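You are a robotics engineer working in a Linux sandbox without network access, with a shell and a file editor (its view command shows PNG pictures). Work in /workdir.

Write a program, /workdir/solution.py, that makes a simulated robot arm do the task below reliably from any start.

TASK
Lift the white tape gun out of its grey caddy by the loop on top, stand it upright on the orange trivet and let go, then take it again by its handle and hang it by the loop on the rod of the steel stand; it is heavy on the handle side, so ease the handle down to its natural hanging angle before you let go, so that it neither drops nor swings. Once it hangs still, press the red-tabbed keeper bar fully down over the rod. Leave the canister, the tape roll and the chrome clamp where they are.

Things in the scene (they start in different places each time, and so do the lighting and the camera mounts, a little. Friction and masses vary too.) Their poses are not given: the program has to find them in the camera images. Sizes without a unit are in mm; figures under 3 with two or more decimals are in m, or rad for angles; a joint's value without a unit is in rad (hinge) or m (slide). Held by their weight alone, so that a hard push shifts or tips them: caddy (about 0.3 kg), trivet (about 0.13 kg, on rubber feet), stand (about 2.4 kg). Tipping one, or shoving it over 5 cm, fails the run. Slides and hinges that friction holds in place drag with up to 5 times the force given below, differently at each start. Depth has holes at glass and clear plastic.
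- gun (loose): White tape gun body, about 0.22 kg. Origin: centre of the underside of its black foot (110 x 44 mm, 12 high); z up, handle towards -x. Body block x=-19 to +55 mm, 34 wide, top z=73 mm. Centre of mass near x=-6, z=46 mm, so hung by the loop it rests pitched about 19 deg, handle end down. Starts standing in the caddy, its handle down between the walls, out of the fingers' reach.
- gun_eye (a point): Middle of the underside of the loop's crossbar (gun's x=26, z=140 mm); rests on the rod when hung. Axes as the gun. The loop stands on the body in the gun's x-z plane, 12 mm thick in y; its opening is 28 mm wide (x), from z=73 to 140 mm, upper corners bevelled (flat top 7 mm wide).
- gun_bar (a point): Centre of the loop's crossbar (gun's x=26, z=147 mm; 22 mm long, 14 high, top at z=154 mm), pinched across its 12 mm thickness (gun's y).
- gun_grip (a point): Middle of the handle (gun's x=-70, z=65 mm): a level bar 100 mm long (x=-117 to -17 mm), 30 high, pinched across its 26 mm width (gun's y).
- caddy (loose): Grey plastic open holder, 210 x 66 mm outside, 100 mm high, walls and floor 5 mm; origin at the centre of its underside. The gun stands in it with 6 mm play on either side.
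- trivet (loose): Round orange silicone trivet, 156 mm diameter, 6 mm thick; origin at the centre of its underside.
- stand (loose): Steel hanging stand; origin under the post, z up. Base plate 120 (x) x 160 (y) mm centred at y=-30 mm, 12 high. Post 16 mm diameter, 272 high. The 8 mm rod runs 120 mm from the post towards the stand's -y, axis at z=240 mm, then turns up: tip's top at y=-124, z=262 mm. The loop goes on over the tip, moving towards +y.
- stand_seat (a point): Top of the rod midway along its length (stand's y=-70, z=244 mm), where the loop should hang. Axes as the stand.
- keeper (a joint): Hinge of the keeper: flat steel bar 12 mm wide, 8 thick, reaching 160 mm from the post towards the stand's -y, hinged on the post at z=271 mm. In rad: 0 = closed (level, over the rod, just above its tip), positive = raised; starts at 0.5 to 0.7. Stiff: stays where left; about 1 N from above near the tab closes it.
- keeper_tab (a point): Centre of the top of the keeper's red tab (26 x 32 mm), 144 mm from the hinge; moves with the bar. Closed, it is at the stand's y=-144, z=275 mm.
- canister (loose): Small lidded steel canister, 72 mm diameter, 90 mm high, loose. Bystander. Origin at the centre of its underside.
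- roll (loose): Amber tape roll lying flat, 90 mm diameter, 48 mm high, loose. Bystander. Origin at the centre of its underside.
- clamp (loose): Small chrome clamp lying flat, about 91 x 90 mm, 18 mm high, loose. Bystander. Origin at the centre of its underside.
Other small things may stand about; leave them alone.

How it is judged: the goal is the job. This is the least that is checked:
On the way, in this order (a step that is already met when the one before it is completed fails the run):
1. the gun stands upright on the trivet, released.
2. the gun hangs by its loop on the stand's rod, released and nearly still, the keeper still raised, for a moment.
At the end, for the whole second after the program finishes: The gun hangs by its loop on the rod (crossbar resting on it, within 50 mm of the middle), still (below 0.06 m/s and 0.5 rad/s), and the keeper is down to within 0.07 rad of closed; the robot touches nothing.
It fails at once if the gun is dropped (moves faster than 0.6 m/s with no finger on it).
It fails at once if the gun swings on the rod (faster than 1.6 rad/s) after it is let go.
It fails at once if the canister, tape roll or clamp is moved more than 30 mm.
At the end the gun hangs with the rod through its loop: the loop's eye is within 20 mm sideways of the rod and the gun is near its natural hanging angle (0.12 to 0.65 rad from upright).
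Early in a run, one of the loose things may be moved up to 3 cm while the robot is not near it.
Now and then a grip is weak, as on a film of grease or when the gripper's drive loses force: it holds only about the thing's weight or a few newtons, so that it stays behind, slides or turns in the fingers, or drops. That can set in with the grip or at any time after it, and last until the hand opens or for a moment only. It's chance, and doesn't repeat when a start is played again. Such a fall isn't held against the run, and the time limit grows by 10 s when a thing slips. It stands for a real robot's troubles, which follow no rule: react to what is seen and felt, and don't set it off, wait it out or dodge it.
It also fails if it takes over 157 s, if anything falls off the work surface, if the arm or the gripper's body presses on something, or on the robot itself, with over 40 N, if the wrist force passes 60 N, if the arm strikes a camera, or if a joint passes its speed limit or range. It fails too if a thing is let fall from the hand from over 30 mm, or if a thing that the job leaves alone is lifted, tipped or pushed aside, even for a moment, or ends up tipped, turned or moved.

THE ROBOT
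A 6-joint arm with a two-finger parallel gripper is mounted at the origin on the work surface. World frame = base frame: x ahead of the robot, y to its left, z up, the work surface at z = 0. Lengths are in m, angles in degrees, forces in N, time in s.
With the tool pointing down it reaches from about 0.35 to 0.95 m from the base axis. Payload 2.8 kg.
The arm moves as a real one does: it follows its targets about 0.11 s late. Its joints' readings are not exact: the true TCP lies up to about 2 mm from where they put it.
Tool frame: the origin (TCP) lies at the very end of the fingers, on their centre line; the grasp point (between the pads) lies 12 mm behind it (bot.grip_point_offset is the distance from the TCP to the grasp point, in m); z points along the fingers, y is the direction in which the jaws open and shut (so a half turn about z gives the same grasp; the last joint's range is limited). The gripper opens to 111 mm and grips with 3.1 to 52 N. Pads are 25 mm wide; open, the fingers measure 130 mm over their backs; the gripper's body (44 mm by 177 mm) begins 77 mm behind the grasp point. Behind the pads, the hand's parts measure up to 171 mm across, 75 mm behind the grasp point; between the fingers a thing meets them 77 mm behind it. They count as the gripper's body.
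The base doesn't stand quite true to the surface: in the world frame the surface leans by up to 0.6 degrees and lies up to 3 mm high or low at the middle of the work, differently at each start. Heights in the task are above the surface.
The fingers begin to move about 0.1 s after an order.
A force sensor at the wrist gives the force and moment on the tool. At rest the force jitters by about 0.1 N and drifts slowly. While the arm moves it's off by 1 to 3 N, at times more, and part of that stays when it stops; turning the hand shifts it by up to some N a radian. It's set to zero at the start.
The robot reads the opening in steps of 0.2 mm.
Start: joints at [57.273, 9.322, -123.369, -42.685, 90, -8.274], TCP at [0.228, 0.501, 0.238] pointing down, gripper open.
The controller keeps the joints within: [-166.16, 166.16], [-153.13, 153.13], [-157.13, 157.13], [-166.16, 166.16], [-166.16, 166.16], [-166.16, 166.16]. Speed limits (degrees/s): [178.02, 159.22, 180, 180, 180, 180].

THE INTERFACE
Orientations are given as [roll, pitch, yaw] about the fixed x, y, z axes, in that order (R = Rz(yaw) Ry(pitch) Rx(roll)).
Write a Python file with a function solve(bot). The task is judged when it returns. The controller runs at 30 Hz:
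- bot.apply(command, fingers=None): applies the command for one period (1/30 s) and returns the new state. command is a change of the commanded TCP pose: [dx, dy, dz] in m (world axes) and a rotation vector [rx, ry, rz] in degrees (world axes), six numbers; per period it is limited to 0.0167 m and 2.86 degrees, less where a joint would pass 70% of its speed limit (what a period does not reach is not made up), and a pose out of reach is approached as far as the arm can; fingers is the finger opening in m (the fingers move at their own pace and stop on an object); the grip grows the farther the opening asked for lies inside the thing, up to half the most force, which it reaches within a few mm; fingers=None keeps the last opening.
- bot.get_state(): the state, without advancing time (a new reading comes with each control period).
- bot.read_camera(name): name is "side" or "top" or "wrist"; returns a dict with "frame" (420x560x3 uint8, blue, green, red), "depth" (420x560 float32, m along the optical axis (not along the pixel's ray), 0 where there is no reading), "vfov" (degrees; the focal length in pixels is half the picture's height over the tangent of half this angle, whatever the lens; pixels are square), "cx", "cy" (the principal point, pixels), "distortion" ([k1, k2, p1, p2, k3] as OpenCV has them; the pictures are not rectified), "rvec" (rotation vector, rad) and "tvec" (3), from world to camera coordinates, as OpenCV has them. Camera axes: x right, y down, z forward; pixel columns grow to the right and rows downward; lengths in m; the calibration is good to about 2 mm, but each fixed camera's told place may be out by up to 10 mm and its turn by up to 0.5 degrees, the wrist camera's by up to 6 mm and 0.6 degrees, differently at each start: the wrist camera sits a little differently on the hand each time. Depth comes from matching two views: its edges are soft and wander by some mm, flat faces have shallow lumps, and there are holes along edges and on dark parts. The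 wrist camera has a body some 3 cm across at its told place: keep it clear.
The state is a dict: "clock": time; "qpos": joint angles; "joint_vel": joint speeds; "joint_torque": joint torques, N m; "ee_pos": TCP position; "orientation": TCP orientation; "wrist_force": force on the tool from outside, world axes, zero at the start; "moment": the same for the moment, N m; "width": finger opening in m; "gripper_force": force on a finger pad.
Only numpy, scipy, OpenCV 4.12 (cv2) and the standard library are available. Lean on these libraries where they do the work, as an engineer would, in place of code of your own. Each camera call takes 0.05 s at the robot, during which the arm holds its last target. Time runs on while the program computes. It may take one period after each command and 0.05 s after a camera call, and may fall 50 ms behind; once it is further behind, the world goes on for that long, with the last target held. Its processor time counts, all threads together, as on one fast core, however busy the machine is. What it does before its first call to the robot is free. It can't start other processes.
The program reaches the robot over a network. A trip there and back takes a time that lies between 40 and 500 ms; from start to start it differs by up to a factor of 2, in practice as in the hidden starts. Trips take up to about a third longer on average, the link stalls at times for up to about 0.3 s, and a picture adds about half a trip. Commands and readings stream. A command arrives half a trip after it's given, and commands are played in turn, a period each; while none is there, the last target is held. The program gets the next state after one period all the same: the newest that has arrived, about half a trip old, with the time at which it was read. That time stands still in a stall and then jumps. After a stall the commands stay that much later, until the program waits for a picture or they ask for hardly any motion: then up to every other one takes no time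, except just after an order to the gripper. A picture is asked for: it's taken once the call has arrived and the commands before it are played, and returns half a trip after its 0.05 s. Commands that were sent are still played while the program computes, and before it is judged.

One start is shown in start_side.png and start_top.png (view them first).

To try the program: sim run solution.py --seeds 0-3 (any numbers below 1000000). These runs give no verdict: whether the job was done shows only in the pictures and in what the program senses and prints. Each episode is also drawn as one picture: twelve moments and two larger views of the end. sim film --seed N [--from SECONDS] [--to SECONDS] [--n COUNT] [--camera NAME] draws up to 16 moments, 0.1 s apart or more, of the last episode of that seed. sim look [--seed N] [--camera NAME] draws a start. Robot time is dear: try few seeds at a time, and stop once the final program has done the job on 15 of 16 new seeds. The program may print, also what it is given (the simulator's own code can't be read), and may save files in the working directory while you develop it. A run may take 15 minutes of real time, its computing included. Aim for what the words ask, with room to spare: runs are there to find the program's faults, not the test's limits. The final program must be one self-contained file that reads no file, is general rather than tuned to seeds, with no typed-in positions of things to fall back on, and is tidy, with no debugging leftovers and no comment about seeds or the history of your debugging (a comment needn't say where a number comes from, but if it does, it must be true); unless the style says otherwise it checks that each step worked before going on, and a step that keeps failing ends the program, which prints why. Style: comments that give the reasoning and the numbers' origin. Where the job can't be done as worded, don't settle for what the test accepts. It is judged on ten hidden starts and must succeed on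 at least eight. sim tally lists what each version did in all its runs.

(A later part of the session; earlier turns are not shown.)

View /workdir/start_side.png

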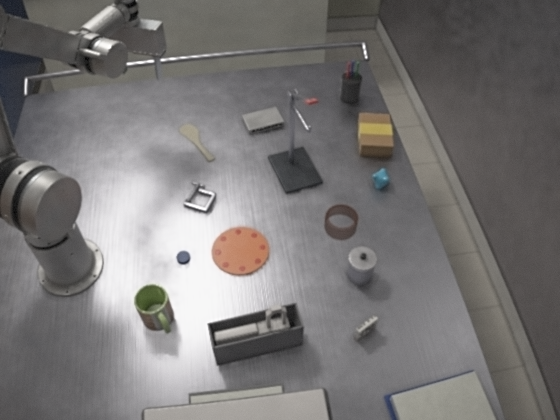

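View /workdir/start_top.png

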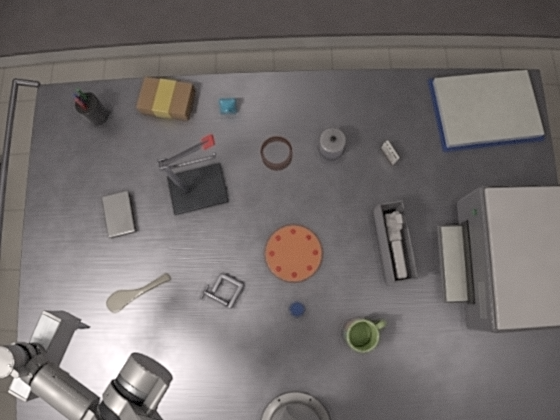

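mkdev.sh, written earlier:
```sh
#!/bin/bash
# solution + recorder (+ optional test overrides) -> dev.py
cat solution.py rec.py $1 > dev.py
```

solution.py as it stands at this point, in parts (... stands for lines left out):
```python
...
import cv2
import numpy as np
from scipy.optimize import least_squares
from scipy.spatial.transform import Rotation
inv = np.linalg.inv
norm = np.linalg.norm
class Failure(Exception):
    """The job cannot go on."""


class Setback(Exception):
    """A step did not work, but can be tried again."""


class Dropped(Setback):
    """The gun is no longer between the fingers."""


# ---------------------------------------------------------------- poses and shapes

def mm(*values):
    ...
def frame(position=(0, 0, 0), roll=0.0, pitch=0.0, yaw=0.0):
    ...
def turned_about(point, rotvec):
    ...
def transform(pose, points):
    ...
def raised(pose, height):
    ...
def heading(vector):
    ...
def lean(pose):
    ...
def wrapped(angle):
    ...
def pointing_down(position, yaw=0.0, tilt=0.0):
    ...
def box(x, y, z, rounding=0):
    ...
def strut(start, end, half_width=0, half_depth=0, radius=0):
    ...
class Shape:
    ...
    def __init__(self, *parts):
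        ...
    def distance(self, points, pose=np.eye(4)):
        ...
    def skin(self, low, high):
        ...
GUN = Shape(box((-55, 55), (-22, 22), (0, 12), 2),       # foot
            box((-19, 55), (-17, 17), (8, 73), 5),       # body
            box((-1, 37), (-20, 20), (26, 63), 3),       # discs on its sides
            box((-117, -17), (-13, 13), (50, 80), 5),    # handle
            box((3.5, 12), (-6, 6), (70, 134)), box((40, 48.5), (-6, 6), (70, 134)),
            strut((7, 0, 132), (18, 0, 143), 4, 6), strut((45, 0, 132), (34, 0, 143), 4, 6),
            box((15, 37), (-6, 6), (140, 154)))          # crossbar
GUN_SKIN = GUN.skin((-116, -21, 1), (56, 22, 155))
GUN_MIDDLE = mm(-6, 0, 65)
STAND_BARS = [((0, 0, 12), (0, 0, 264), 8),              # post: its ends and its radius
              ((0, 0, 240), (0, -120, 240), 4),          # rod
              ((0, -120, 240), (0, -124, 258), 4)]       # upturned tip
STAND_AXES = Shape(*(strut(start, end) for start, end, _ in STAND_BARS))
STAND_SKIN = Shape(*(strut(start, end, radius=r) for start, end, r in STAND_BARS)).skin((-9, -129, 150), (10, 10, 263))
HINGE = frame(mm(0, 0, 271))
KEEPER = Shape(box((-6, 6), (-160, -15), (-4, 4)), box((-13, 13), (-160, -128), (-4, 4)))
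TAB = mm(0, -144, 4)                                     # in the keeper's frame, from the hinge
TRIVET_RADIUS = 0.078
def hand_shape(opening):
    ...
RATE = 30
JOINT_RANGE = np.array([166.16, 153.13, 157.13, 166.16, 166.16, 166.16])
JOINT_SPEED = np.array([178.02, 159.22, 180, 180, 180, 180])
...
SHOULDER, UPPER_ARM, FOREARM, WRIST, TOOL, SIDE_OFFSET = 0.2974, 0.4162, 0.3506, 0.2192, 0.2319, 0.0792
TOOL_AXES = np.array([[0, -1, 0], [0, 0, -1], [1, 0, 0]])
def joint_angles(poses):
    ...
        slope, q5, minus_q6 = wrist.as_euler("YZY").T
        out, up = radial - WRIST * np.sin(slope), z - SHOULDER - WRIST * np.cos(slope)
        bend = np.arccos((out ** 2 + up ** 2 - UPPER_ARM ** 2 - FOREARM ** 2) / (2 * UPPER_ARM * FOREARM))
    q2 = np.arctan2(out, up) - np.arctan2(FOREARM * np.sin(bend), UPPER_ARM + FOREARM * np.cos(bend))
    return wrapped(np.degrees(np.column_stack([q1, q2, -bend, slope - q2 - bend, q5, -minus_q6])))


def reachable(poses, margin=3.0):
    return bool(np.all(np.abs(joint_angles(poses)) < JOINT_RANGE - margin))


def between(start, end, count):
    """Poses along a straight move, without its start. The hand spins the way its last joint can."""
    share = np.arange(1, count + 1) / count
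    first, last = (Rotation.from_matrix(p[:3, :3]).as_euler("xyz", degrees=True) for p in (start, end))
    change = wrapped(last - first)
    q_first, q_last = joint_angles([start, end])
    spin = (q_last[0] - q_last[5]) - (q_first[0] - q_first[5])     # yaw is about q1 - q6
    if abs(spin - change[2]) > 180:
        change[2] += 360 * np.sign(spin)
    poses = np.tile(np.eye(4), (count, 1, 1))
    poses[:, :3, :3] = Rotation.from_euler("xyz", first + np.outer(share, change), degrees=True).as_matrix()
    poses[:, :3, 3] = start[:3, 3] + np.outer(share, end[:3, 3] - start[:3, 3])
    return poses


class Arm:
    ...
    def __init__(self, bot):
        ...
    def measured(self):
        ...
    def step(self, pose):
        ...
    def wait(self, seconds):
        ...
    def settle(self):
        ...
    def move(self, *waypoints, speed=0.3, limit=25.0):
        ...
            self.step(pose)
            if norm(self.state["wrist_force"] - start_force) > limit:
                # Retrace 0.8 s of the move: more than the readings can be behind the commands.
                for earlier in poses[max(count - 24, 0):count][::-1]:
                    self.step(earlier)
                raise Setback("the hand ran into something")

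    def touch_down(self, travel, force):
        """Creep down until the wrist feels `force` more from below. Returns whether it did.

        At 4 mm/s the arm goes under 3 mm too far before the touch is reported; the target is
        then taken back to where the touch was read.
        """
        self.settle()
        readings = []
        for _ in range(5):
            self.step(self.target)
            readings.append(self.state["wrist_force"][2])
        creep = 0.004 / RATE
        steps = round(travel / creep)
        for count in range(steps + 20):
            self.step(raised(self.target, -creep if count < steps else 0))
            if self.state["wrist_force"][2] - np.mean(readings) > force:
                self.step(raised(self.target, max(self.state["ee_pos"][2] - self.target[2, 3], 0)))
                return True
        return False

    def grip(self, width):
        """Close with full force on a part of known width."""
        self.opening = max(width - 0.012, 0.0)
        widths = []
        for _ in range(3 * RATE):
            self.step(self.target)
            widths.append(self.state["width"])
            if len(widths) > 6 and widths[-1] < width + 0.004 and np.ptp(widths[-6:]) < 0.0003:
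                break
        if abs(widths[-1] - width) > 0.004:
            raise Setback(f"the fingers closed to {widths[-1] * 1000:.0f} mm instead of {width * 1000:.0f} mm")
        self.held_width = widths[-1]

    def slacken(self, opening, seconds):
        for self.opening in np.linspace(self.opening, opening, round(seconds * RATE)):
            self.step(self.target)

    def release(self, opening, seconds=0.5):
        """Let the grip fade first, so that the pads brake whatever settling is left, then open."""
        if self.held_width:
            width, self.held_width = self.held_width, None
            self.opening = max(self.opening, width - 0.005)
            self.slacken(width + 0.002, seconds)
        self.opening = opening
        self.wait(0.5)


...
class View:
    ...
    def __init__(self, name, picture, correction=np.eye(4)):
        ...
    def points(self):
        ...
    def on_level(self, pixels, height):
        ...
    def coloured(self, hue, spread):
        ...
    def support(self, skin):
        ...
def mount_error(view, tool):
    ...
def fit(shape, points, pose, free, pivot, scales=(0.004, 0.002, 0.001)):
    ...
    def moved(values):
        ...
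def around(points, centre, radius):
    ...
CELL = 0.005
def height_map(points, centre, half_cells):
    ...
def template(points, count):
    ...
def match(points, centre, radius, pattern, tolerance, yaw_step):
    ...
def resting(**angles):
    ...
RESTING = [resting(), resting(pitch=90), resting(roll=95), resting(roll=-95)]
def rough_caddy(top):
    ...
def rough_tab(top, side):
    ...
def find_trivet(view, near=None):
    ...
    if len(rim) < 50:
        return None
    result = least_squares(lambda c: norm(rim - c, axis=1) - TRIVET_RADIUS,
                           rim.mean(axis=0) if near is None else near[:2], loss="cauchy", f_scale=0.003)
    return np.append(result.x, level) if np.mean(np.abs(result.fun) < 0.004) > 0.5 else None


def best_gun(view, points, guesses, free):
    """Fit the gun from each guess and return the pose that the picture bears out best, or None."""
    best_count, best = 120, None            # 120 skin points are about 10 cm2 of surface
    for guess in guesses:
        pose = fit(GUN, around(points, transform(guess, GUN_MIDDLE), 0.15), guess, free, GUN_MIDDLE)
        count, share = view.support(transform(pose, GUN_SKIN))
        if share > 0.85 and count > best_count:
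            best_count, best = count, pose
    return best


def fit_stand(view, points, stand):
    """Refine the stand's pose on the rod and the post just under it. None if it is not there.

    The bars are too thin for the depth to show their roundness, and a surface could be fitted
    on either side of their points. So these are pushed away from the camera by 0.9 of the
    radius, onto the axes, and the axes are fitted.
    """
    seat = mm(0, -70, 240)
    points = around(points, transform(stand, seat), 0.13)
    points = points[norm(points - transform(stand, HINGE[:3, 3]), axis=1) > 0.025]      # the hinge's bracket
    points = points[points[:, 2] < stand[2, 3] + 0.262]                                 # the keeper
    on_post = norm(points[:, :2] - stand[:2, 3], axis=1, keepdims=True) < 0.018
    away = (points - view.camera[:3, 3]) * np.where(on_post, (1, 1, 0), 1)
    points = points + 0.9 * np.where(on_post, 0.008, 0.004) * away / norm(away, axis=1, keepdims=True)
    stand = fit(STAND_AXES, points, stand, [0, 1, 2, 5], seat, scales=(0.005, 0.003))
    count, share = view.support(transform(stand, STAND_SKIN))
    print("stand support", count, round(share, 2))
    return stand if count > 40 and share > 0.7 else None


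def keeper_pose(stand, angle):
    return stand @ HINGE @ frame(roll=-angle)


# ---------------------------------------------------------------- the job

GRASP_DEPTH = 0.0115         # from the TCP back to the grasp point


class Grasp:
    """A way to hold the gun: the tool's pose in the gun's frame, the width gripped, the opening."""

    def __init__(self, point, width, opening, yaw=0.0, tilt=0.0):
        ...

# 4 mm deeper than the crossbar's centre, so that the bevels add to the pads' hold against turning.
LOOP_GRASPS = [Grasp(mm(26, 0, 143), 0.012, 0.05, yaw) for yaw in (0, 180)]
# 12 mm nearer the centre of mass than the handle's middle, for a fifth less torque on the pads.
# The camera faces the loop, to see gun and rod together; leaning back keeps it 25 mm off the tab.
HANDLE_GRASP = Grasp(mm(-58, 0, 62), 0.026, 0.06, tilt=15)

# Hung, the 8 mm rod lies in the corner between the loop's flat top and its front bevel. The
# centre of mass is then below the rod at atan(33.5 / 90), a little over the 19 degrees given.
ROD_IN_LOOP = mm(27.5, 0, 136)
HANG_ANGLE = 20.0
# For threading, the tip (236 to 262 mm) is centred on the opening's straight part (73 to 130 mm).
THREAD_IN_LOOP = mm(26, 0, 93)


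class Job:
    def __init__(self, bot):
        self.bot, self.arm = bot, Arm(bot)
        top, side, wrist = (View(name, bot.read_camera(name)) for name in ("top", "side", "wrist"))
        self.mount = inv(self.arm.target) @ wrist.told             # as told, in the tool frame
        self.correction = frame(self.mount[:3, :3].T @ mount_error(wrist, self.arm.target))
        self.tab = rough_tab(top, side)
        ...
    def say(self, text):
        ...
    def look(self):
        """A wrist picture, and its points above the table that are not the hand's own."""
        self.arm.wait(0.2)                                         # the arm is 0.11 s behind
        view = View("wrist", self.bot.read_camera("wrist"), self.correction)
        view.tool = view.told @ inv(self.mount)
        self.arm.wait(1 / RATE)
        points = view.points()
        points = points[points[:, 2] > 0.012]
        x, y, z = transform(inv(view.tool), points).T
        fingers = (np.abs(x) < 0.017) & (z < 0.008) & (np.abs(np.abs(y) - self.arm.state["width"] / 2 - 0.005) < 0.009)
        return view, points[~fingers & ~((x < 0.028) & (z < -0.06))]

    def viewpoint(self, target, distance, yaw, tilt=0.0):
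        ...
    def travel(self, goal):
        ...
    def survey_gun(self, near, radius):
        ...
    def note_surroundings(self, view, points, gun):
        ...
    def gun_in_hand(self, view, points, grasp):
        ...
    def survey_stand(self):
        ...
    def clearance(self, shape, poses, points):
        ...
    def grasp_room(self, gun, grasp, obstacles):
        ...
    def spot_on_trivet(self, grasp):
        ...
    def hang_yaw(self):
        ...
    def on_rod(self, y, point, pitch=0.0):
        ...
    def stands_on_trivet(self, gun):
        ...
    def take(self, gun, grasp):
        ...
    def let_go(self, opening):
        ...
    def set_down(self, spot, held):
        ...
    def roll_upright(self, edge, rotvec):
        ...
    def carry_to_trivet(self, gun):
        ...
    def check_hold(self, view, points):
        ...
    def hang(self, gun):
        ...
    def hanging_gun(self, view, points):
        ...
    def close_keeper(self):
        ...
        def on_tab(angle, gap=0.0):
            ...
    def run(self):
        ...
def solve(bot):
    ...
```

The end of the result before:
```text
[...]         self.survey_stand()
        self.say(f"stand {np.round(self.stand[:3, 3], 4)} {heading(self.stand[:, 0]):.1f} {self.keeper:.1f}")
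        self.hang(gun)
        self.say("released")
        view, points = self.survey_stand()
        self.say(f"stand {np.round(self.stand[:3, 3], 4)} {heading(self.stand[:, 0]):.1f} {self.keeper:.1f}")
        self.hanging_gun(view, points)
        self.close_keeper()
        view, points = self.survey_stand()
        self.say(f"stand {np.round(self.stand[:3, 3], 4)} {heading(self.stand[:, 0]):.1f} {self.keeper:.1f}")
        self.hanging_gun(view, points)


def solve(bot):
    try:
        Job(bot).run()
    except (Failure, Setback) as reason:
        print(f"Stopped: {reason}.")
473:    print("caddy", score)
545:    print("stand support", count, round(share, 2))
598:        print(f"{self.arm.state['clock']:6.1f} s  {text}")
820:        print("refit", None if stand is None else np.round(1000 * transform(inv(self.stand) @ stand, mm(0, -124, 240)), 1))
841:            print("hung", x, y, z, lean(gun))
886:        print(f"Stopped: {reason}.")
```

```bash
cd /workdir; python3 - <<'E'
s=open('solution.py').read()
def rep(a,b,new):
    global s
    i=s.index(a); j=s.index(b,i) if b else len(s); s=s[:i]+new+s[j:]
s=s.replace('class Dropped(Setback):','class Dropped(Exception):')
rep("def reachable(","def between(",'''def reachable(poses, margin):
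    """Joints `margin` inside their range, and the fourth, which sinks as the hand leans, 0.16 m up."""
    joints = joint_angles(poses)
    q2, q3 = np.radians(joints[:, 1:3].T)
    height = SHOULDER + UPPER_ARM * np.cos(q2) + FOREARM * np.cos(q2 - q3)
    return bool(np.all(np.abs(joints) < JOINT_RANGE - margin) and np.all(height > 0.16))


''')
rep("    def touch_down(","    def grip(",'''    def touch_down(self, travel, force):
        """Creep down until the wrist feels `force` more from below. Returns whether it did.

        A touch is reported up to 0.7 s late and the arm is stiff (about 8 N/mm, measured), so
        it creeps at 2 mm/s, and then goes back to where the touch was read.
        """
        self.settle()
        readings = []
        for _ in range(5):
            self.step(self.target)
            readings.append(self.state["wrist_force"][2])
        sag = self.target[2, 3] - self.state["ee_pos"][2]
        creep = 0.002 / RATE
        steps = round(travel / creep)
        for count in range(steps + 20):
            self.step(raised(self.target, -creep if count < steps else 0))
            if self.state["wrist_force"][2] - np.mean(readings) > force:
                self.step(raised(self.target, max(self.state["ee_pos"][2] + sag - self.target[2, 3], 0)))
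                return True
        return False

''')
s=s.replace("width - 0.005)\n            self.slacken(width + 0.002, seconds)","width - 0.002)\n            self.slacken(width + 0.002, seconds)")
rep("def best_gun(","def fit_stand(",'''def best_gun(view, points, guesses, free=(0, 1, 2, 3, 4, 5)):
    """Fit the gun from each guess and return the pose that the picture bears out best, or None."""
    best_count, best = 150, None            # 150 skin points are about 14 cm2 of surface
    for guess in guesses:
        pose = fit(GUN, around(points, transform(guess, GUN_MIDDLE), 0.15), guess, list(free), GUN_MIDDLE)
        count, share = view.support(transform(pose, GUN_SKIN))
        print("      gun", count, round(share, 2))
        if share > 0.88 and count > best_count:
            best_count, best = count, pose
        if share > 0.98 and count > 550:    # about all that one picture can show of it
            break
    return best


''')
rep("GRASP_DEPTH = ","# Hung, the",'''PINCH = mm(0, 0, -11.5)      # the grasp point, in the tool frame


class Grasp:
    """A way to hold the gun: where the pinch is in the gun's frame, the width there, the opening."""

    def __init__(self, pinch, width, opening):
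        self.tool = pinch @ frame(-PINCH)
        self.width, self.opening = width, opening


# 4 mm deeper than the crossbar's centre, so that the bevels add to the pads' hold against turning.
LOOP_GRASPS = [Grasp(pointing_down(mm(26, 0, 143), yaw), 0.012, 0.05) for yaw in (0, 180)]
# 12 mm nearer the centre of mass than the handle's middle, for a fifth less torque on the pads.
# The camera faces the loop, to see gun and rod together; leaning back keeps it 25 mm off the tab.
HANDLE_GRASP = Grasp(pointing_down(mm(-58, 0, 62), tilt=15), 0.026, 0.06)

''')
s=s.replace("HANG_ANGLE = 20.0","HANG_ANGLE = 20.4")
rep("class Job:",None,'''def nose_down(gun):
    """The gun's pitch: positive with the handle up."""
    return -np.degrees(np.arctan2(gun[2, 0], gun[2, 2]))


def clearance(shape, poses, points):
    """Room round a shape over several poses. The nearest 3 points may be stray depth readings."""
    room = np.min([shape.distance(points, pose) for pose in poses], axis=0)
    return np.sort(np.append(room, [1.0] * 4))[3]


def grasp_room(gun, grasp, obstacles):
    """Room for the hand on its way down to a grasp; negative if the arm cannot get there."""
    poses = [raised(gun @ grasp.tool, height) for height in (0, 0.05, 0.1, 0.15)]
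    return clearance(hand_shape(grasp.opening), poses, obstacles) if reachable(poses, 6) else -1.0


class Job:
    def __init__(self, bot):
        self.bot, self.arm = bot, Arm(bot)
        top, side, wrist = (View(name, bot.read_camera(name)) for name in ("top", "side", "wrist"))
        self.mount = inv(self.arm.target) @ wrist.told             # as told, in the tool frame
        self.correction = frame(self.mount[:3, :3].T @ mount_error(wrist, self.arm.target))
        self.tab = rough_tab(top, side)
        self.trivet = find_trivet(top)
        if self.trivet is None:
            raise Failure("the trivet is not to be seen")
        self.caddy = rough_caddy(top)
        # The arm itself starts outside this circle round the trivet.
        clutter = around(top.xyz[top.valid], self.trivet[:2], 0.33)
        self.clutter = clutter[(clutter[:, 2] > 0.03) & (clutter[:, 2] < 0.39)]
        self.nearby = None                                         # from the last search for the gun
        self.stand = self.keeper = None

    def say(self, text):
        print(f"{self.arm.state['clock']:6.1f} s  {text}")

    # ---- moving the empty hand

    def viewpoint(self, target, distance, yaw, tilt=0.0):
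        """Tool pose that puts `target` just above the picture's middle, clear of the fingers."""
        pose = pointing_down((0, 0, 0), yaw, tilt)
        return frame(target - transform(pose @ self.mount, np.array([0, -0.1, 1]) * distance)) @ pose

    def safe_height(self, start, end):
        """For the TCP: over the keeper (380 mm) within the hand's half width of it, else over the gun."""
        way = np.linspace(start[:2, 3], end[:2, 3], 20)
        post = self.tab if self.stand is None else self.stand[:3, 3]
        gap = min(norm(way - spot[:2], axis=1).min() for spot in (self.tab, (self.tab + post) / 2, post))
        return 0.42 if gap < 0.12 else 0.2

    def travel(self, goal):
        height = self.safe_height(self.arm.target, goal)
        ends = [raised(pose, max(height - pose[2, 3], 0)) for pose in (self.arm.target, goal)]
        if not reachable(between(*ends, 20), 2):                   # too near the base: swing wide
            middle = between(*ends, 2)[0]
            middle[:2, 3] *= 0.5 / norm(middle[:2, 3])
            ends.insert(1, middle)
        self.arm.move(*ends, goal)

    # ---- looking

    def look(self):
        """A wrist picture, and its points above the table that are not the hand's own."""
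        self.arm.wait(0.2)                                         # the arm is 0.11 s behind
        view = View("wrist", self.bot.read_camera("wrist"), self.correction)
        view.tool = view.told @ inv(self.mount)
        self.arm.wait(1 / RATE)
        points = view.points()
        points = points[points[:, 2] > 0.012]
        x, y, z = np.abs(transform(inv(view.tool) , points) + mm(0, 0, 92)).T   # from the fingers' root
        fingers = (x < 0.017) & (z < 0.1) & (np.abs(y - self.arm.state["width"] / 2 - 0.005) < 0.009)
        body = (x < 0.028) & (z < 0.032)
        return view, points[~fingers & ~body]

    def update_trivet(self, view):
        trivet = find_trivet(view, self.trivet)
        if trivet is not None:
            self.trivet = trivet

    def survey_gun(self, near, radius):
        """Find the gun, however it lies, about `radius` from `near` at most."""
        self.arm.opening = 0.11
        for distance, turn, more in ((0.4, 0, 0), (0.5, 0, 0.08), (0.5, 90, 0.14)):
            pose = self.viewpoint(np.append(near[:2], 0.05), distance, heading(near) + turn)
            pose[:2, 3] *= max(0.42 / norm(pose[:2, 3]), 1)        # keep within the arm's reach
            self.travel(raised(pose, max(self.safe_height(pose, pose) - pose[2, 3], 0)))
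            view, points = self.look()
            low = points[points[:, 2] < 0.19]
            matches = [(*match(low, near, radius + more, pattern, 0.01, 5), rest) for rest, pattern in RESTING]
            matches.sort(key=lambda found: -found[0])
            gun = best_gun(view, low, [place @ rest for _, place, rest in matches])
            if gun is not None:
                self.nearby = points[(GUN.distance(points, gun) > 0.012) & (points[:, 2] > 0.02)][::3]
                self.update_trivet(view)
                return gun
        raise Failure("the gun is not to be found")

    def check_hand(self, grasp):
        """A picture, its points, and the gun's pose in the tool frame.

        Between flat pads it can only slide, or turn about their axis.
        """
        pinch = transform(grasp.tool, PINCH)
        for _ in range(2):
            view, points = self.look()
            guesses = [view.tool @ inv(grasp.tool) @ turned_about(pinch, (0, turn, 0))
                       for turn in (0, -18, 12, 24, 36, 48, 60, 72, 84)]
            gun = best_gun(view, points, guesses, free=(0, 1, 2, 4))
            if gun is not None:
                g = grasp.tool @ inv(view.tool) @ gun
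                print("      held", np.round(1000 * (transform(g, pinch) - pinch), 1), round(nose_down(g), 1))
                return view, points, inv(view.tool) @ gun
        raise Failure("the fingers hold something, but the gun is not to be made out in them")

    def survey_stand(self):
        """Measure stand and keeper from the robot's side, where the keeper does not hide the rod."""
        self.arm.opening = 0.11
        for _ in range(3):
            if self.stand is None:
                pose = self.viewpoint(self.tab - (0, 0, 0.07), 0.36, heading(self.tab), 35)
            else:
                pose = self.viewpoint(transform(self.stand, mm(0, -70, 270)), 0.3, self.hang_yaw(), 35)
            self.travel(pose)
            view, points = self.look()
            red = view.xyz[view.coloured(0, 7) & view.valid]
            red = around(red[red[:, 2] > 0.25], self.tab[:2], 0.1)
            if len(red) < 50:
                continue
            self.tab = np.median(red, axis=0)
            stand = self.stand
            if stand is None:
                post = around(points[np.abs(points[:, 2] - 0.2) < 0.025], self.tab[:2], 0.16)
                if len(post) < 10:
                    continue
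                post = np.median(post, axis=0) * (1, 1, 0)
                stand = frame(post, yaw=heading(self.tab - post) + 90)
            self.stand = fit_stand(view, points, stand)
            if self.stand is not None:
                _, along, up = transform(inv(self.stand @ HINGE), self.tab)
                keeper = keeper_pose(self.stand, np.degrees(np.arctan2(up - TAB[2], -along)))
                keeper = inv(self.stand) @ fit(KEEPER, around(points, self.tab, 0.13), keeper, [3], np.zeros(3))
                self.keeper = np.degrees(np.arctan2(keeper[1, 2], keeper[2, 2]))
                print("      stand", np.round(self.stand[:3, 3], 4), round(heading(self.stand[:, 0]), 1), round(self.keeper, 1))
                return view, points
        raise Failure("the stand is not to be made out")

    # ---- taking and setting down

    def take(self, gun, grasp):
        """Look again from close by, then go in and grip. Returns where the gun was."""
        self.travel(raised(gun @ grasp.tool, 0.06 if grasp in LOOP_GRASPS else 0.11))
        gun = best_gun(*self.look(), [gun])
        if gun is None:
            raise Setback("the gun is not where it was")
        if lean(gun) < 4:                                          # standing: any lean is noise
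            gun = frame(transform(gun, GUN_MIDDLE), yaw=heading(gun[:, 0])) @ frame(-GUN_MIDDLE)
        self.arm.opening = grasp.opening
        self.arm.move(raised(gun @ grasp.tool, 0.035), speed=0.15)
        self.arm.move(gun @ grasp.tool, speed=0.06, limit=10)
        self.arm.grip(grasp.width)
        return gun

    def let_go(self, opening, seconds=0.4):
        self.arm.release(opening, seconds)
        self.arm.move(self.arm.target @ frame((0, 0, -0.06)), speed=0.12)

    def swivel(self, edge, rotvec):
        """Tip the gun about an edge that is down, letting it turn between the slackened pads."""
        self.arm.slacken()
        tool = self.arm.target
        pinch = transform(tool, PINCH)
        self.arm.move(*(frame(transform(turned_about(edge, rotvec * share), pinch) - pinch) @ tool
                        for share in np.linspace(0, 1, 13)[1:]), speed=0.07, limit=15)

    def lower(self, spot, held):
        """Bring the foot down on `spot`. A gun that has turned lands on an edge and is tipped back."""
        pitch = nose_down(self.arm.target @ held)
        if abs(pitch) < 6:
            self.arm.move(raised(spot, 0.003) @ inv(held), speed=0.05, limit=10)
        else:
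            self.say(f"the gun is turned {pitch:.0f} degrees; setting it on its edge")
            edge = mm(55 * np.sign(pitch), 0, 0)
            tool = spot @ turned_about(edge, (0, pitch, 0)) @ inv(held)
            self.arm.move(raised(tool, min(self.arm.target[2, 3] - tool[2, 3], 0.03)), speed=0.15)
            self.arm.move(raised(tool, 0.001), speed=0.04, limit=10)
            self.swivel(transform(spot, edge), -pitch * spot[:3, 1])
        self.arm.touch_down(0.008, 1.5)

    def set_down(self, spot, grasp, held):
        """Stand the gun on `spot`, and let go only once it is seen to be upright and down."""
        for _ in range(3):
            try:
                self.lower(spot, held)
            except Setback as reason:
                self.say(reason)
            _, _, held = self.check_hand(grasp)
            gun = self.arm.target @ held
            print("      down", round(1000 * (gun[2, 3] - spot[2, 3]), 1), round(lean(gun), 1))
            if lean(gun) < 6 and gun[2, 3] < spot[2, 3] + 0.005:
                return self.let_go(grasp.opening)
        raise Failure("the gun cannot be set down upright")

    def stand_up(self, gun):
        """Tip a fallen gun back onto its foot, pinched so that the pads' axis is that of the turn."""
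        if abs(gun[2, 1]) > 0.7:
            # On its side: across the loop's legs, 5 mm high to keep the fingertips off the table.
            pinch, width, jaws = transform(gun, mm(26, 0, 112)) + mm(0, 0, 5), 0.045, gun[:3, 0]
            edge = mm(26, -22 * np.sign(gun[2, 1]), 0)
        else:
            pinch, width, jaws = transform(gun, mm(-80, 0, 65)), 0.026, gun[:3, 1]
            edge = mm(-55 * np.sign(gun[2, 0]), 0, 0)
        grasps = [Grasp(inv(gun) @ pointing_down(pinch, heading(jaws) + side), width, width + 0.025)
                  for side in (90, -90)]
        grasp = self.pick_grasp(gun, grasps)
        gun = self.take(gun, grasp)
        axis = np.cross(gun[:3, 2], (0, 0, 1))
        self.swivel(transform(gun, edge), axis / norm(axis) * lean(gun))
        self.arm.touch_down(0.006, 1.5)
        self.let_go(grasp.opening)

    def pick_grasp(self, gun, grasps):
        """Of the grasps that leave the hand 3 mm of room, the one with the wrist least twisted."""
        grasps = [grasp for grasp in grasps if grasp_room(gun, grasp, self.nearby) > 0.003]
        if not grasps:
            raise Failure("the gun lies where the hand cannot get at it")
        return min(grasps, key=lambda grasp: abs(joint_angles(gun @ grasp.tool)[0, 5]))

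    # ---- to the trivet

    def spot_on_trivet(self, grasp):
        """Upright pose on the trivet, turned so that there is room to take the gun by the handle.

        Pointing at the base, the handle may be too near for the elbow's range; elsewhere the
        caddy or the stand may be in the way. Of the turns with 30 mm of room, the least is taken.
        """
        obstacles = around(np.vstack([self.clutter, self.nearby]), self.trivet[:2], 0.27)[::3]
        options = []
        for turn in range(-150, 151, 15):
            spot = frame(self.trivet, yaw=heading(self.trivet) + turn)
            room = min(clearance(GUN, [spot], obstacles), grasp_room(spot, grasp, obstacles),
                       grasp_room(spot, HANDLE_GRASP, obstacles), 0.03)
            options.append((room - abs(turn) * 5e-5, spot))
        score, spot = max(options, key=lambda option: option[0])
        if score < 0:
            raise Failure("there is no room to stand the gun on the trivet")
        return spot

    def carry_to_trivet(self, gun):
        grasp = self.pick_grasp(gun, LOOP_GRASPS)
        planned_for, spot = self.trivet, self.spot_on_trivet(grasp)
        self.take(gun, grasp)
        # Over the caddy's 100 mm, with 40 mm more in case the gun slides and turns in the fingers.
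        # Under the stand's rod there is no room for that, and none is needed.
        height = 0.14 if self.safe_height(gun, spot) < 0.3 or self.stand is None else 0.05
        self.arm.move(raised(self.arm.target, height), speed=0.15, limit=12)
        self.arm.move(raised(spot, height) @ grasp.tool, speed=0.25)
        self.arm.move(raised(spot, 0.05) @ grasp.tool, speed=0.2)
        view, _, held = self.check_hand(grasp)
        self.update_trivet(view)
        if norm(self.trivet - planned_for) > 0.015:
            spot = self.spot_on_trivet(grasp)
        spot[:3, 3] = self.trivet
        self.arm.move(raised(spot, 0.045) @ grasp.tool, speed=0.15)
        self.set_down(spot, grasp, held)

    def stands_on_trivet(self, gun):
        """The foot's corners are 59 mm from its centre, which leaves 19 mm on the trivet."""
        return lean(gun) < 5 and norm(gun[:2, 3] - self.trivet[:2]) < 0.019

    # ---- onto the rod

    def hang_yaw(self):
        """The gun hangs across the rod, its handle on the robot's side."""
        across = self.stand[:3, 0]
        return heading(across * np.sign(across @ self.stand[:3, 3]))

    def on_rod(self, y, point, pitch=0.0):
        """The gun's pose with its `point` on the rod's axis at the stand's y (mm), handle down by `pitch`."""
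        return frame(transform(self.stand, mm(0, y, 240)), 0, -pitch, self.hang_yaw()) @ frame(-point)

    def rod_at_loop(self, gun):
        """The stand's y (mm) of the loop, and the rod's axis there in the gun's frame."""
        y = transform(inv(self.stand) @ gun, ROD_IN_LOOP)[1] * 1000
        return y, transform(inv(gun) @ self.stand, mm(0, y, 240))

    def threaded(self, gun):
        """Whether the loop is past the tip, with the rod in its opening."""
        y, (x, _, z) = self.rod_at_loop(gun)
        return -118 < y < -15 and 0.01 < x < 0.042 and 0.073 < z < 0.144

    def firm_hold(self):
        """As check_hand, but the gun must still be within 6 degrees and 8 mm of how it was taken."""
        view, points, held = self.check_hand(HANDLE_GRASP)
        slip = transform(inv(held), PINCH) - transform(HANDLE_GRASP.tool, PINCH)
        if lean(HANDLE_GRASP.tool @ held) > 6 or norm(slip) > 0.008:
            raise Setback("the gun has moved in the fingers")
        return view, points, held

    def thread(self, gun):
        """Lift the gun from where it stands and pass the loop, upright, over the tip."""
        arm = self.arm
        arm.move(raised(arm.target, 0.02), speed=0.08)
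        _, _, held = self.firm_hold()
        # With the loop 26 mm short of the tip, the camera sees both in one picture, and its own
        # error drops out of the 10 mm of play that the rod has on either side.
        before_tip = self.on_rod(-160, THREAD_IN_LOOP)
        if self.safe_height(gun, gun) > 0.3:                       # it stands under the stand's reach
            gun = frame(np.append(self.trivet[:2], gun[2, 3]), yaw=self.hang_yaw())
            arm.move(raised(gun, 0.03) @ inv(held), speed=0.15, limit=10)
        arm.move(raised(gun, before_tip[2, 3] - gun[2, 3]) @ inv(held), speed=0.2)
        arm.move(self.on_rod(-185, THREAD_IN_LOOP) @ inv(held), before_tip @ inv(held), speed=0.2)
        view, points, held = self.firm_hold()
        stand = fit_stand(view, points[GUN.distance(points, view.tool @ held) > 0.008], self.stand)
        if stand is None:
            raise Setback("the rod is not where it was")
        print("      refit", np.round(1000 * transform(inv(self.stand) @ stand, mm(0, -124, 240)), 1))
        self.stand = stand
        arm.move(self.on_rod(-145, THREAD_IN_LOOP) @ inv(held), speed=0.06)
        # Slowly past the tip, where about 7 N would rock the stand; then to the middle, 10 mm high.
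        arm.move(self.on_rod(-105, THREAD_IN_LOOP) @ inv(held), speed=0.035, limit=5)
        arm.move(self.on_rod(-70, mm(26, 0, 126)) @ inv(held), speed=0.08, limit=6)

    def put_back(self, spot, held):
        """Take the gun back to where it stood, for a fresh grip, first off the rod's line if it is there."""
        arm = self.arm
        if norm(transform(arm.target, PINCH) - transform(spot @ HANDLE_GRASP.tool, PINCH)) > 0.05:
            y = transform(inv(self.stand), arm.target[:3, 3])[1]
            arm.move(frame(self.stand[:3, 1] * min(-0.185 - y, 0)) @ arm.target, speed=0.06, limit=8)
            above = spot @ HANDLE_GRASP.tool
            arm.move(raised(above, arm.target[2, 3] - above[2, 3]), speed=0.15)
            _, _, held = self.check_hand(HANDLE_GRASP)
        self.set_down(spot, HANDLE_GRASP, held)

    def ease_down(self, held):
        """Turn the gun about the rod to its hanging angle, the crossbar 3 mm clear, and seat it."""
        gun = self.arm.target @ held
        y, _ = self.rod_at_loop(gun)
        # The arm has no range to follow a gun that has turned far in the fingers: let that one
        # swivel back, carried by the rod.
        turned = nose_down(HANDLE_GRASP.tool @ held)
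        back = turned if turned > 8 else 0.0
        if back:
            self.arm.slacken()
        pinch = transform(inv(held), PINCH)
        self.arm.move(*(raised(self.on_rod(y + (-70 - y) * share, ROD_IN_LOOP, pitch), 0.003)
                        @ turned_about(pinch, (0, back * share, 0)) @ inv(held)
                        for share, pitch in zip(np.linspace(0, 1, 6), np.linspace(-nose_down(gun), HANG_ANGLE, 6))),
                      speed=0.06, limit=8)
        self.arm.touch_down(0.007, 1.2)

    def seated(self, gun, angle, distance):
        """Whether the gun is within `angle` of its hanging angle and `distance` of resting on the rod."""
        y, rod = self.rod_at_loop(gun)
        print("      seat", round(y), np.round(1000 * (rod - ROD_IN_LOOP), 1), round(nose_down(gun), 1), round(lean(gun), 1))
        return abs(y + 70) < 45 and norm(rod - ROD_IN_LOOP) < distance and abs(nose_down(gun) + HANG_ANGLE) < angle

    def hang(self, gun):
        spot = self.take(gun, HANDLE_GRASP)
        try:
            self.thread(spot)
        except Setback as reason:
            self.say(reason)
        _, _, held = self.check_hand(HANDLE_GRASP)
        if not self.threaded(self.arm.target @ held):
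            self.put_back(spot, held)
            raise Setback("the loop did not get onto the rod; the gun is back on its foot")
        for _ in range(3):
            try:
                self.ease_down(held)
            except Setback as reason:
                self.say(reason)
            _, _, held = self.check_hand(HANDLE_GRASP)
            # The gun swings at about 9 rad/s per rad, so 3 degrees off gives under 0.5 rad/s.
            if self.seated(self.arm.target @ held, 3, 0.005):
                return self.let_go(HANDLE_GRASP.opening, seconds=1.2)
        raise Failure("the gun cannot be seated on the rod")

    def hangs_still(self):
        """Measure the stand again. True once the gun is seen at rest on the rod, False if it is not there."""
        view, points = self.survey_stand()
        guesses = [self.on_rod(y, ROD_IN_LOOP, HANG_ANGLE + swing) for y in (-70, -100) for swing in (0, -15, 15)]
        last = None
        for _ in range(15):
            gun = best_gun(view, points, guesses)
            if gun is None or not self.threaded(gun):
                return False
            if self.seated(gun, 8, 0.008) and last is not None and abs(nose_down(gun) - nose_down(last)) < 1:
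                return True
            last = gun
            view, points = self.look()
        raise Failure("the gun does not come to rest on the rod")

    def press_keeper(self):
        """Press the tab with the shut fingertips; the hand turns with the keeper so that they don't slide."""
        arm = self.arm

        def on_tab(angle, gap=0.0):
            yaw = self.hang_yaw() - heading(self.stand[:, 0])
            return keeper_pose(self.stand, angle) @ pointing_down(TAB + (0, 0, gap), yaw)

        arm.opening = 0.0
        self.travel(on_tab(self.keeper, 0.05))
        arm.move(on_tab(self.keeper, 0.008), speed=0.1)
        # The hinge drags with up to 5 N. Stop 1.5 degrees (4 mm) short and find the end stop by feel.
        arm.move(*(on_tab(angle) for angle in np.linspace(self.keeper, 1.5, 8)), speed=0.05, limit=15)
        arm.touch_down(0.009, 6)
        arm.move(on_tab(0, 0.06), speed=0.1)

    # ---- the whole

    def get_gun_hung(self):
        """Do whatever the gun's place calls for next, until it hangs. Without mishap: two rounds."""
        near, radius, stood = self.caddy[:3, 3], 0.08, False
        for _ in range(8):
            gun = self.survey_gun(near, radius)
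            print("      gun at", np.round(gun[:3, 3], 4), round(heading(gun[:, 0]), 1), round(lean(gun), 1), np.round(self.trivet, 4))
            if not stood and self.stands_on_trivet(gun):
                self.say("the gun stands on the trivet")
                stood = True
            to_hang = stood and lean(gun) < 5 and grasp_room(gun, HANDLE_GRASP, self.nearby) > 0.005
            try:
                if to_hang:
                    self.survey_stand()
                    self.hang(gun)
                elif lean(gun) > 50:
                    self.say("the gun has fallen over; standing it up")
                    self.stand_up(gun)
                else:
                    self.carry_to_trivet(gun)
                near = self.arm.target[:3, 3]
            except Dropped as reason:
                self.say(reason)
                near = self.arm.state["ee_pos"]
                self.let_go(HANDLE_GRASP.opening)
            except Setback as reason:
                self.say(reason)
                near = self.arm.target[:3, 3]
                if self.arm.held_width and lean(gun) <= 50:
                    raise Failure("the way is blocked, with the gun in the air") from reason
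                self.let_go(max(self.arm.state["width"] + 0.02, HANDLE_GRASP.opening))
            radius = 0.14
            at_rod = to_hang and norm(near - transform(self.stand, mm(0, -70, 200))) < 0.2
            if at_rod and self.hangs_still():
                return self.say("the gun hangs still on the rod")
        raise Failure("the gun is still not hung after eight rounds")

    def run(self):
        self.travel(self.viewpoint(self.trivet, 0.42, heading(self.trivet)))   # a way round the stand
        self.get_gun_hung()
        for _ in range(3):
            try:
                self.press_keeper()
            except Setback as reason:
                self.say(reason)
            if not self.hangs_still():
                raise Failure("the gun is no longer on the rod")
            if self.keeper < 1.5:
                return self.say("the keeper is down: done")
        raise Failure(f"the keeper stays {self.keeper:.0f} degrees open")


def solve(bot):
    try:
        Job(bot).run()
    except (Failure, Setback) as reason:
        print(f"Stopped: {reason}.")
''')
rep("    def slacken(","    def release(",'''    def fade(self, opening, seconds):
        for self.opening in np.linspace(self.opening, opening, round(seconds * RATE)):
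            self.step(self.target)

    def slacken(self):
        self.fade(self.held_width - 0.0002, 0.3)
        self.wait(0.3)

''')
s=s.replace("self.slacken(width + 0.002","self.fade(width + 0.002").replace("inv(view.tool) , points","inv(view.tool), points")
s=s.replace('    print("stand support", count, round(share, 2))\n','    print("      stand support", count, round(share, 2))\n')
open('solution.py','w').write(s)
E
cat > tg.py <<'E'

_take=Job.take
def take(self,gun,grasp):
    g=_take(self,gun,grasp); a=self.arm; w=a.held_width
    for d in (-3,-2,-1.5,-1,-0.6,-0.3,0,0.3,0.6,-12):
        a.opening=w+d/1000; a.wait(1.0); print("   d",d,round(a.state['width']*1000,1),round(a.state['gripper_force'],1))
    return g
Job.take=take
E
./mkdev.sh tg.py; sim run dev.py --seeds 1
python3 - <<'E'
from solution import *
for x in (0.55,0.58,0.61,0.65):
  for y in (0.24,0.32):
    r=[]
    for yaw in (-15,0,15,35):
        class J: stand=frame((x,y,0),yaw=yaw); hang_yaw=lambda s:yaw
        P=[Job.on_rod(J(),-70,ROD_IN_LOOP,20.4)@HANDLE_GRASP.tool,Job.on_rod(J(),-185,THREAD_IN_LOOP)@HANDLE_GRASP.tool]; P.append(P[0]@frame((0,0,-0.06)))
        r.append((joint_angles(P)[:,2].round().tolist(),reachable(P,0.5)))
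    print(x,y,r)
E
```

```text
seed 1: ran (86.58 s, 2.5 s of it while the program computed)
  peaks (forces smoothed over 0.04 s; joint_speed as a share of its limit): {'wrist_N': 11.77, 'joint_speed': 0.55}
  printed:
    caddy 0.795
          gun 755 1.0
          gun at [ 0.5252 -0.2259  0.0042] 20.2 0.4 [ 0.4959 -0.0558  0.0066]
          gun 706 0.92
       d -3 11.8 25.9
       d -2 11.8 25.9
       d -1.5 11.8 25.9
       d -1 11.8 25.9
       d -0.6 11.8 25.9
       d -0.3 11.8 16.4
       d 0 12.0 6.3
       d 0.3 12.2 0.2
       d 0.6 12.4 0.2
       d -12 11.8 26.0
          gun 429 1.0
          gun 429 1.0
          gun 429 1.0
          gun 429 1.0
          gun 188 0.58
          gun 139 0.43
          gun 130 0.63
          gun 112 0.55
          gun 89 0.48
          held [ 1.   0.8 -0.4] 0.5
          gun 411 1.0
          gun 412 1.0
          gun 411 1.0
          gun 411 1.0
          gun 184 0.54
          gun 130 0.4
          gun 115 0.59
          gun 109 0.53
          gun 87 0.46
          held [ 1.1  0.1 -0.3] 0.9
          down 0.1 0.5
          gun 768 1.0
          gun at [ 0.4945 -0.0541  0.0059] -51.3 0.3 [ 0.4953 -0.0548  0.0062]
      35.4 s  the gun stands on the trivet
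          stand support 176 1.0
          stand [ 0.6336  0.2721 -0.0035] -7.0 30.9
          gun 742 0.97
       d -3 25.9 25.9
       d -2 25.9 25.9
       d -1.5 25.9 25.9
       d -1 25.9 25.9
       d -0.6 25.9 25.1
       d -0.3 25.9 14.9
       d 0 26.1 4.7
       d 0.3 26.3 0.0
       d 0.6 26.4 0.0
       d -12 25.9 26.0
          gun 568 1.0
          held [ 0.2 -0.2 -0.6] 0.6
          gun 572 1.0
          held [ 0.2 -0.2 -0.7] 0.6
          stand support 136 1.0
          refit [  -1.1 -125.3  241.8]
          gun 601 1.0
          held [ 0.2  0.1 -0.7] 0.5
          gun 559 1.0
          held [ 0.2  0.2 -0.7] 0.5
          seat -70 [0.2 0.  0.2] -20.5 20.5
          stand support 187 1.0
          stand [ 0.634   0.2721 -0.0026] -7.2 30.6
          gun 581 0.99
          seat -71 [ 0.3 -0.   0. ] -20.1 20.1
          gun 648 1.0
          seat -69 [ 0.4 -0.  -0.2] -20.3 20.3
      72.5 s  the gun hangs still on the rod
          stand support 186 1.0
          stand [ 0.6343  0.2724 -0.0033] -7.5 0.5
          gun 587 1.0
          seat -70 [-1.2 -0.  -1. ] -20.2 20.3
          gun 600 0.99
          seat -72 [-0.8 -0.  -0.8] -20.2 20.3
      84.6 s  the keeper is down: done
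    /workdir/data/r_179922638779.pkl
seed 1 drawn, picture: /workdir/pics/film_8_1.png
1 run
0.55 0.24 [([-145.0, -156.0, -152.0], True), ([-145.0, -151.0, -153.0], True), ([-144.0, -143.0, -152.0], True), ([-141.0, -130.0, -148.0], True)]
0.55 0.32 [([-139.0, -151.0, -145.0], True), ([-140.0, -148.0, -147.0], True), ([-139.0, -141.0, -147.0], True), ([-136.0, -129.0, -144.0], True)]
0.58 0.24 [([-141.0, -151.0, -147.0], True), ([-141.0, -146.0, -148.0], True), ([-139.0, -138.0, -147.0], True), ([-136.0, -125.0, -143.0], True)]
0.58 0.32 [([-135.0, -147.0, -141.0], True), ([-136.0, -143.0, -142.0], True), ([-135.0, -136.0, -142.0], True), ([-132.0, -124.0, -139.0], True)]
0.61 0.24 [([-137.0, -147.0, -143.0], True), ([-136.0, -141.0, -144.0], True), ([-135.0, -133.0, -143.0], True), ([-131.0, -120.0, -138.0], True)]
0.61 0.32 [([-131.0, -143.0, -136.0], True), ([-131.0, -139.0, -138.0], True), ([-130.0, -131.0, -138.0], True), ([-127.0, -119.0, -134.0], True)]
0.65 0.24 [([-131.0, -140.0, -137.0], True), ([-130.0, -135.0, -138.0], True), ([-129.0, -126.0, -136.0], True), ([-124.0, -113.0, -131.0], True)]
0.65 0.32 [([-125.0, -137.0, -131.0], True), ([-125.0, -132.0, -132.0], True), ([-124.0, -125.0, -132.0], True), ([-120.0, -112.0, -128.0], True)]
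```

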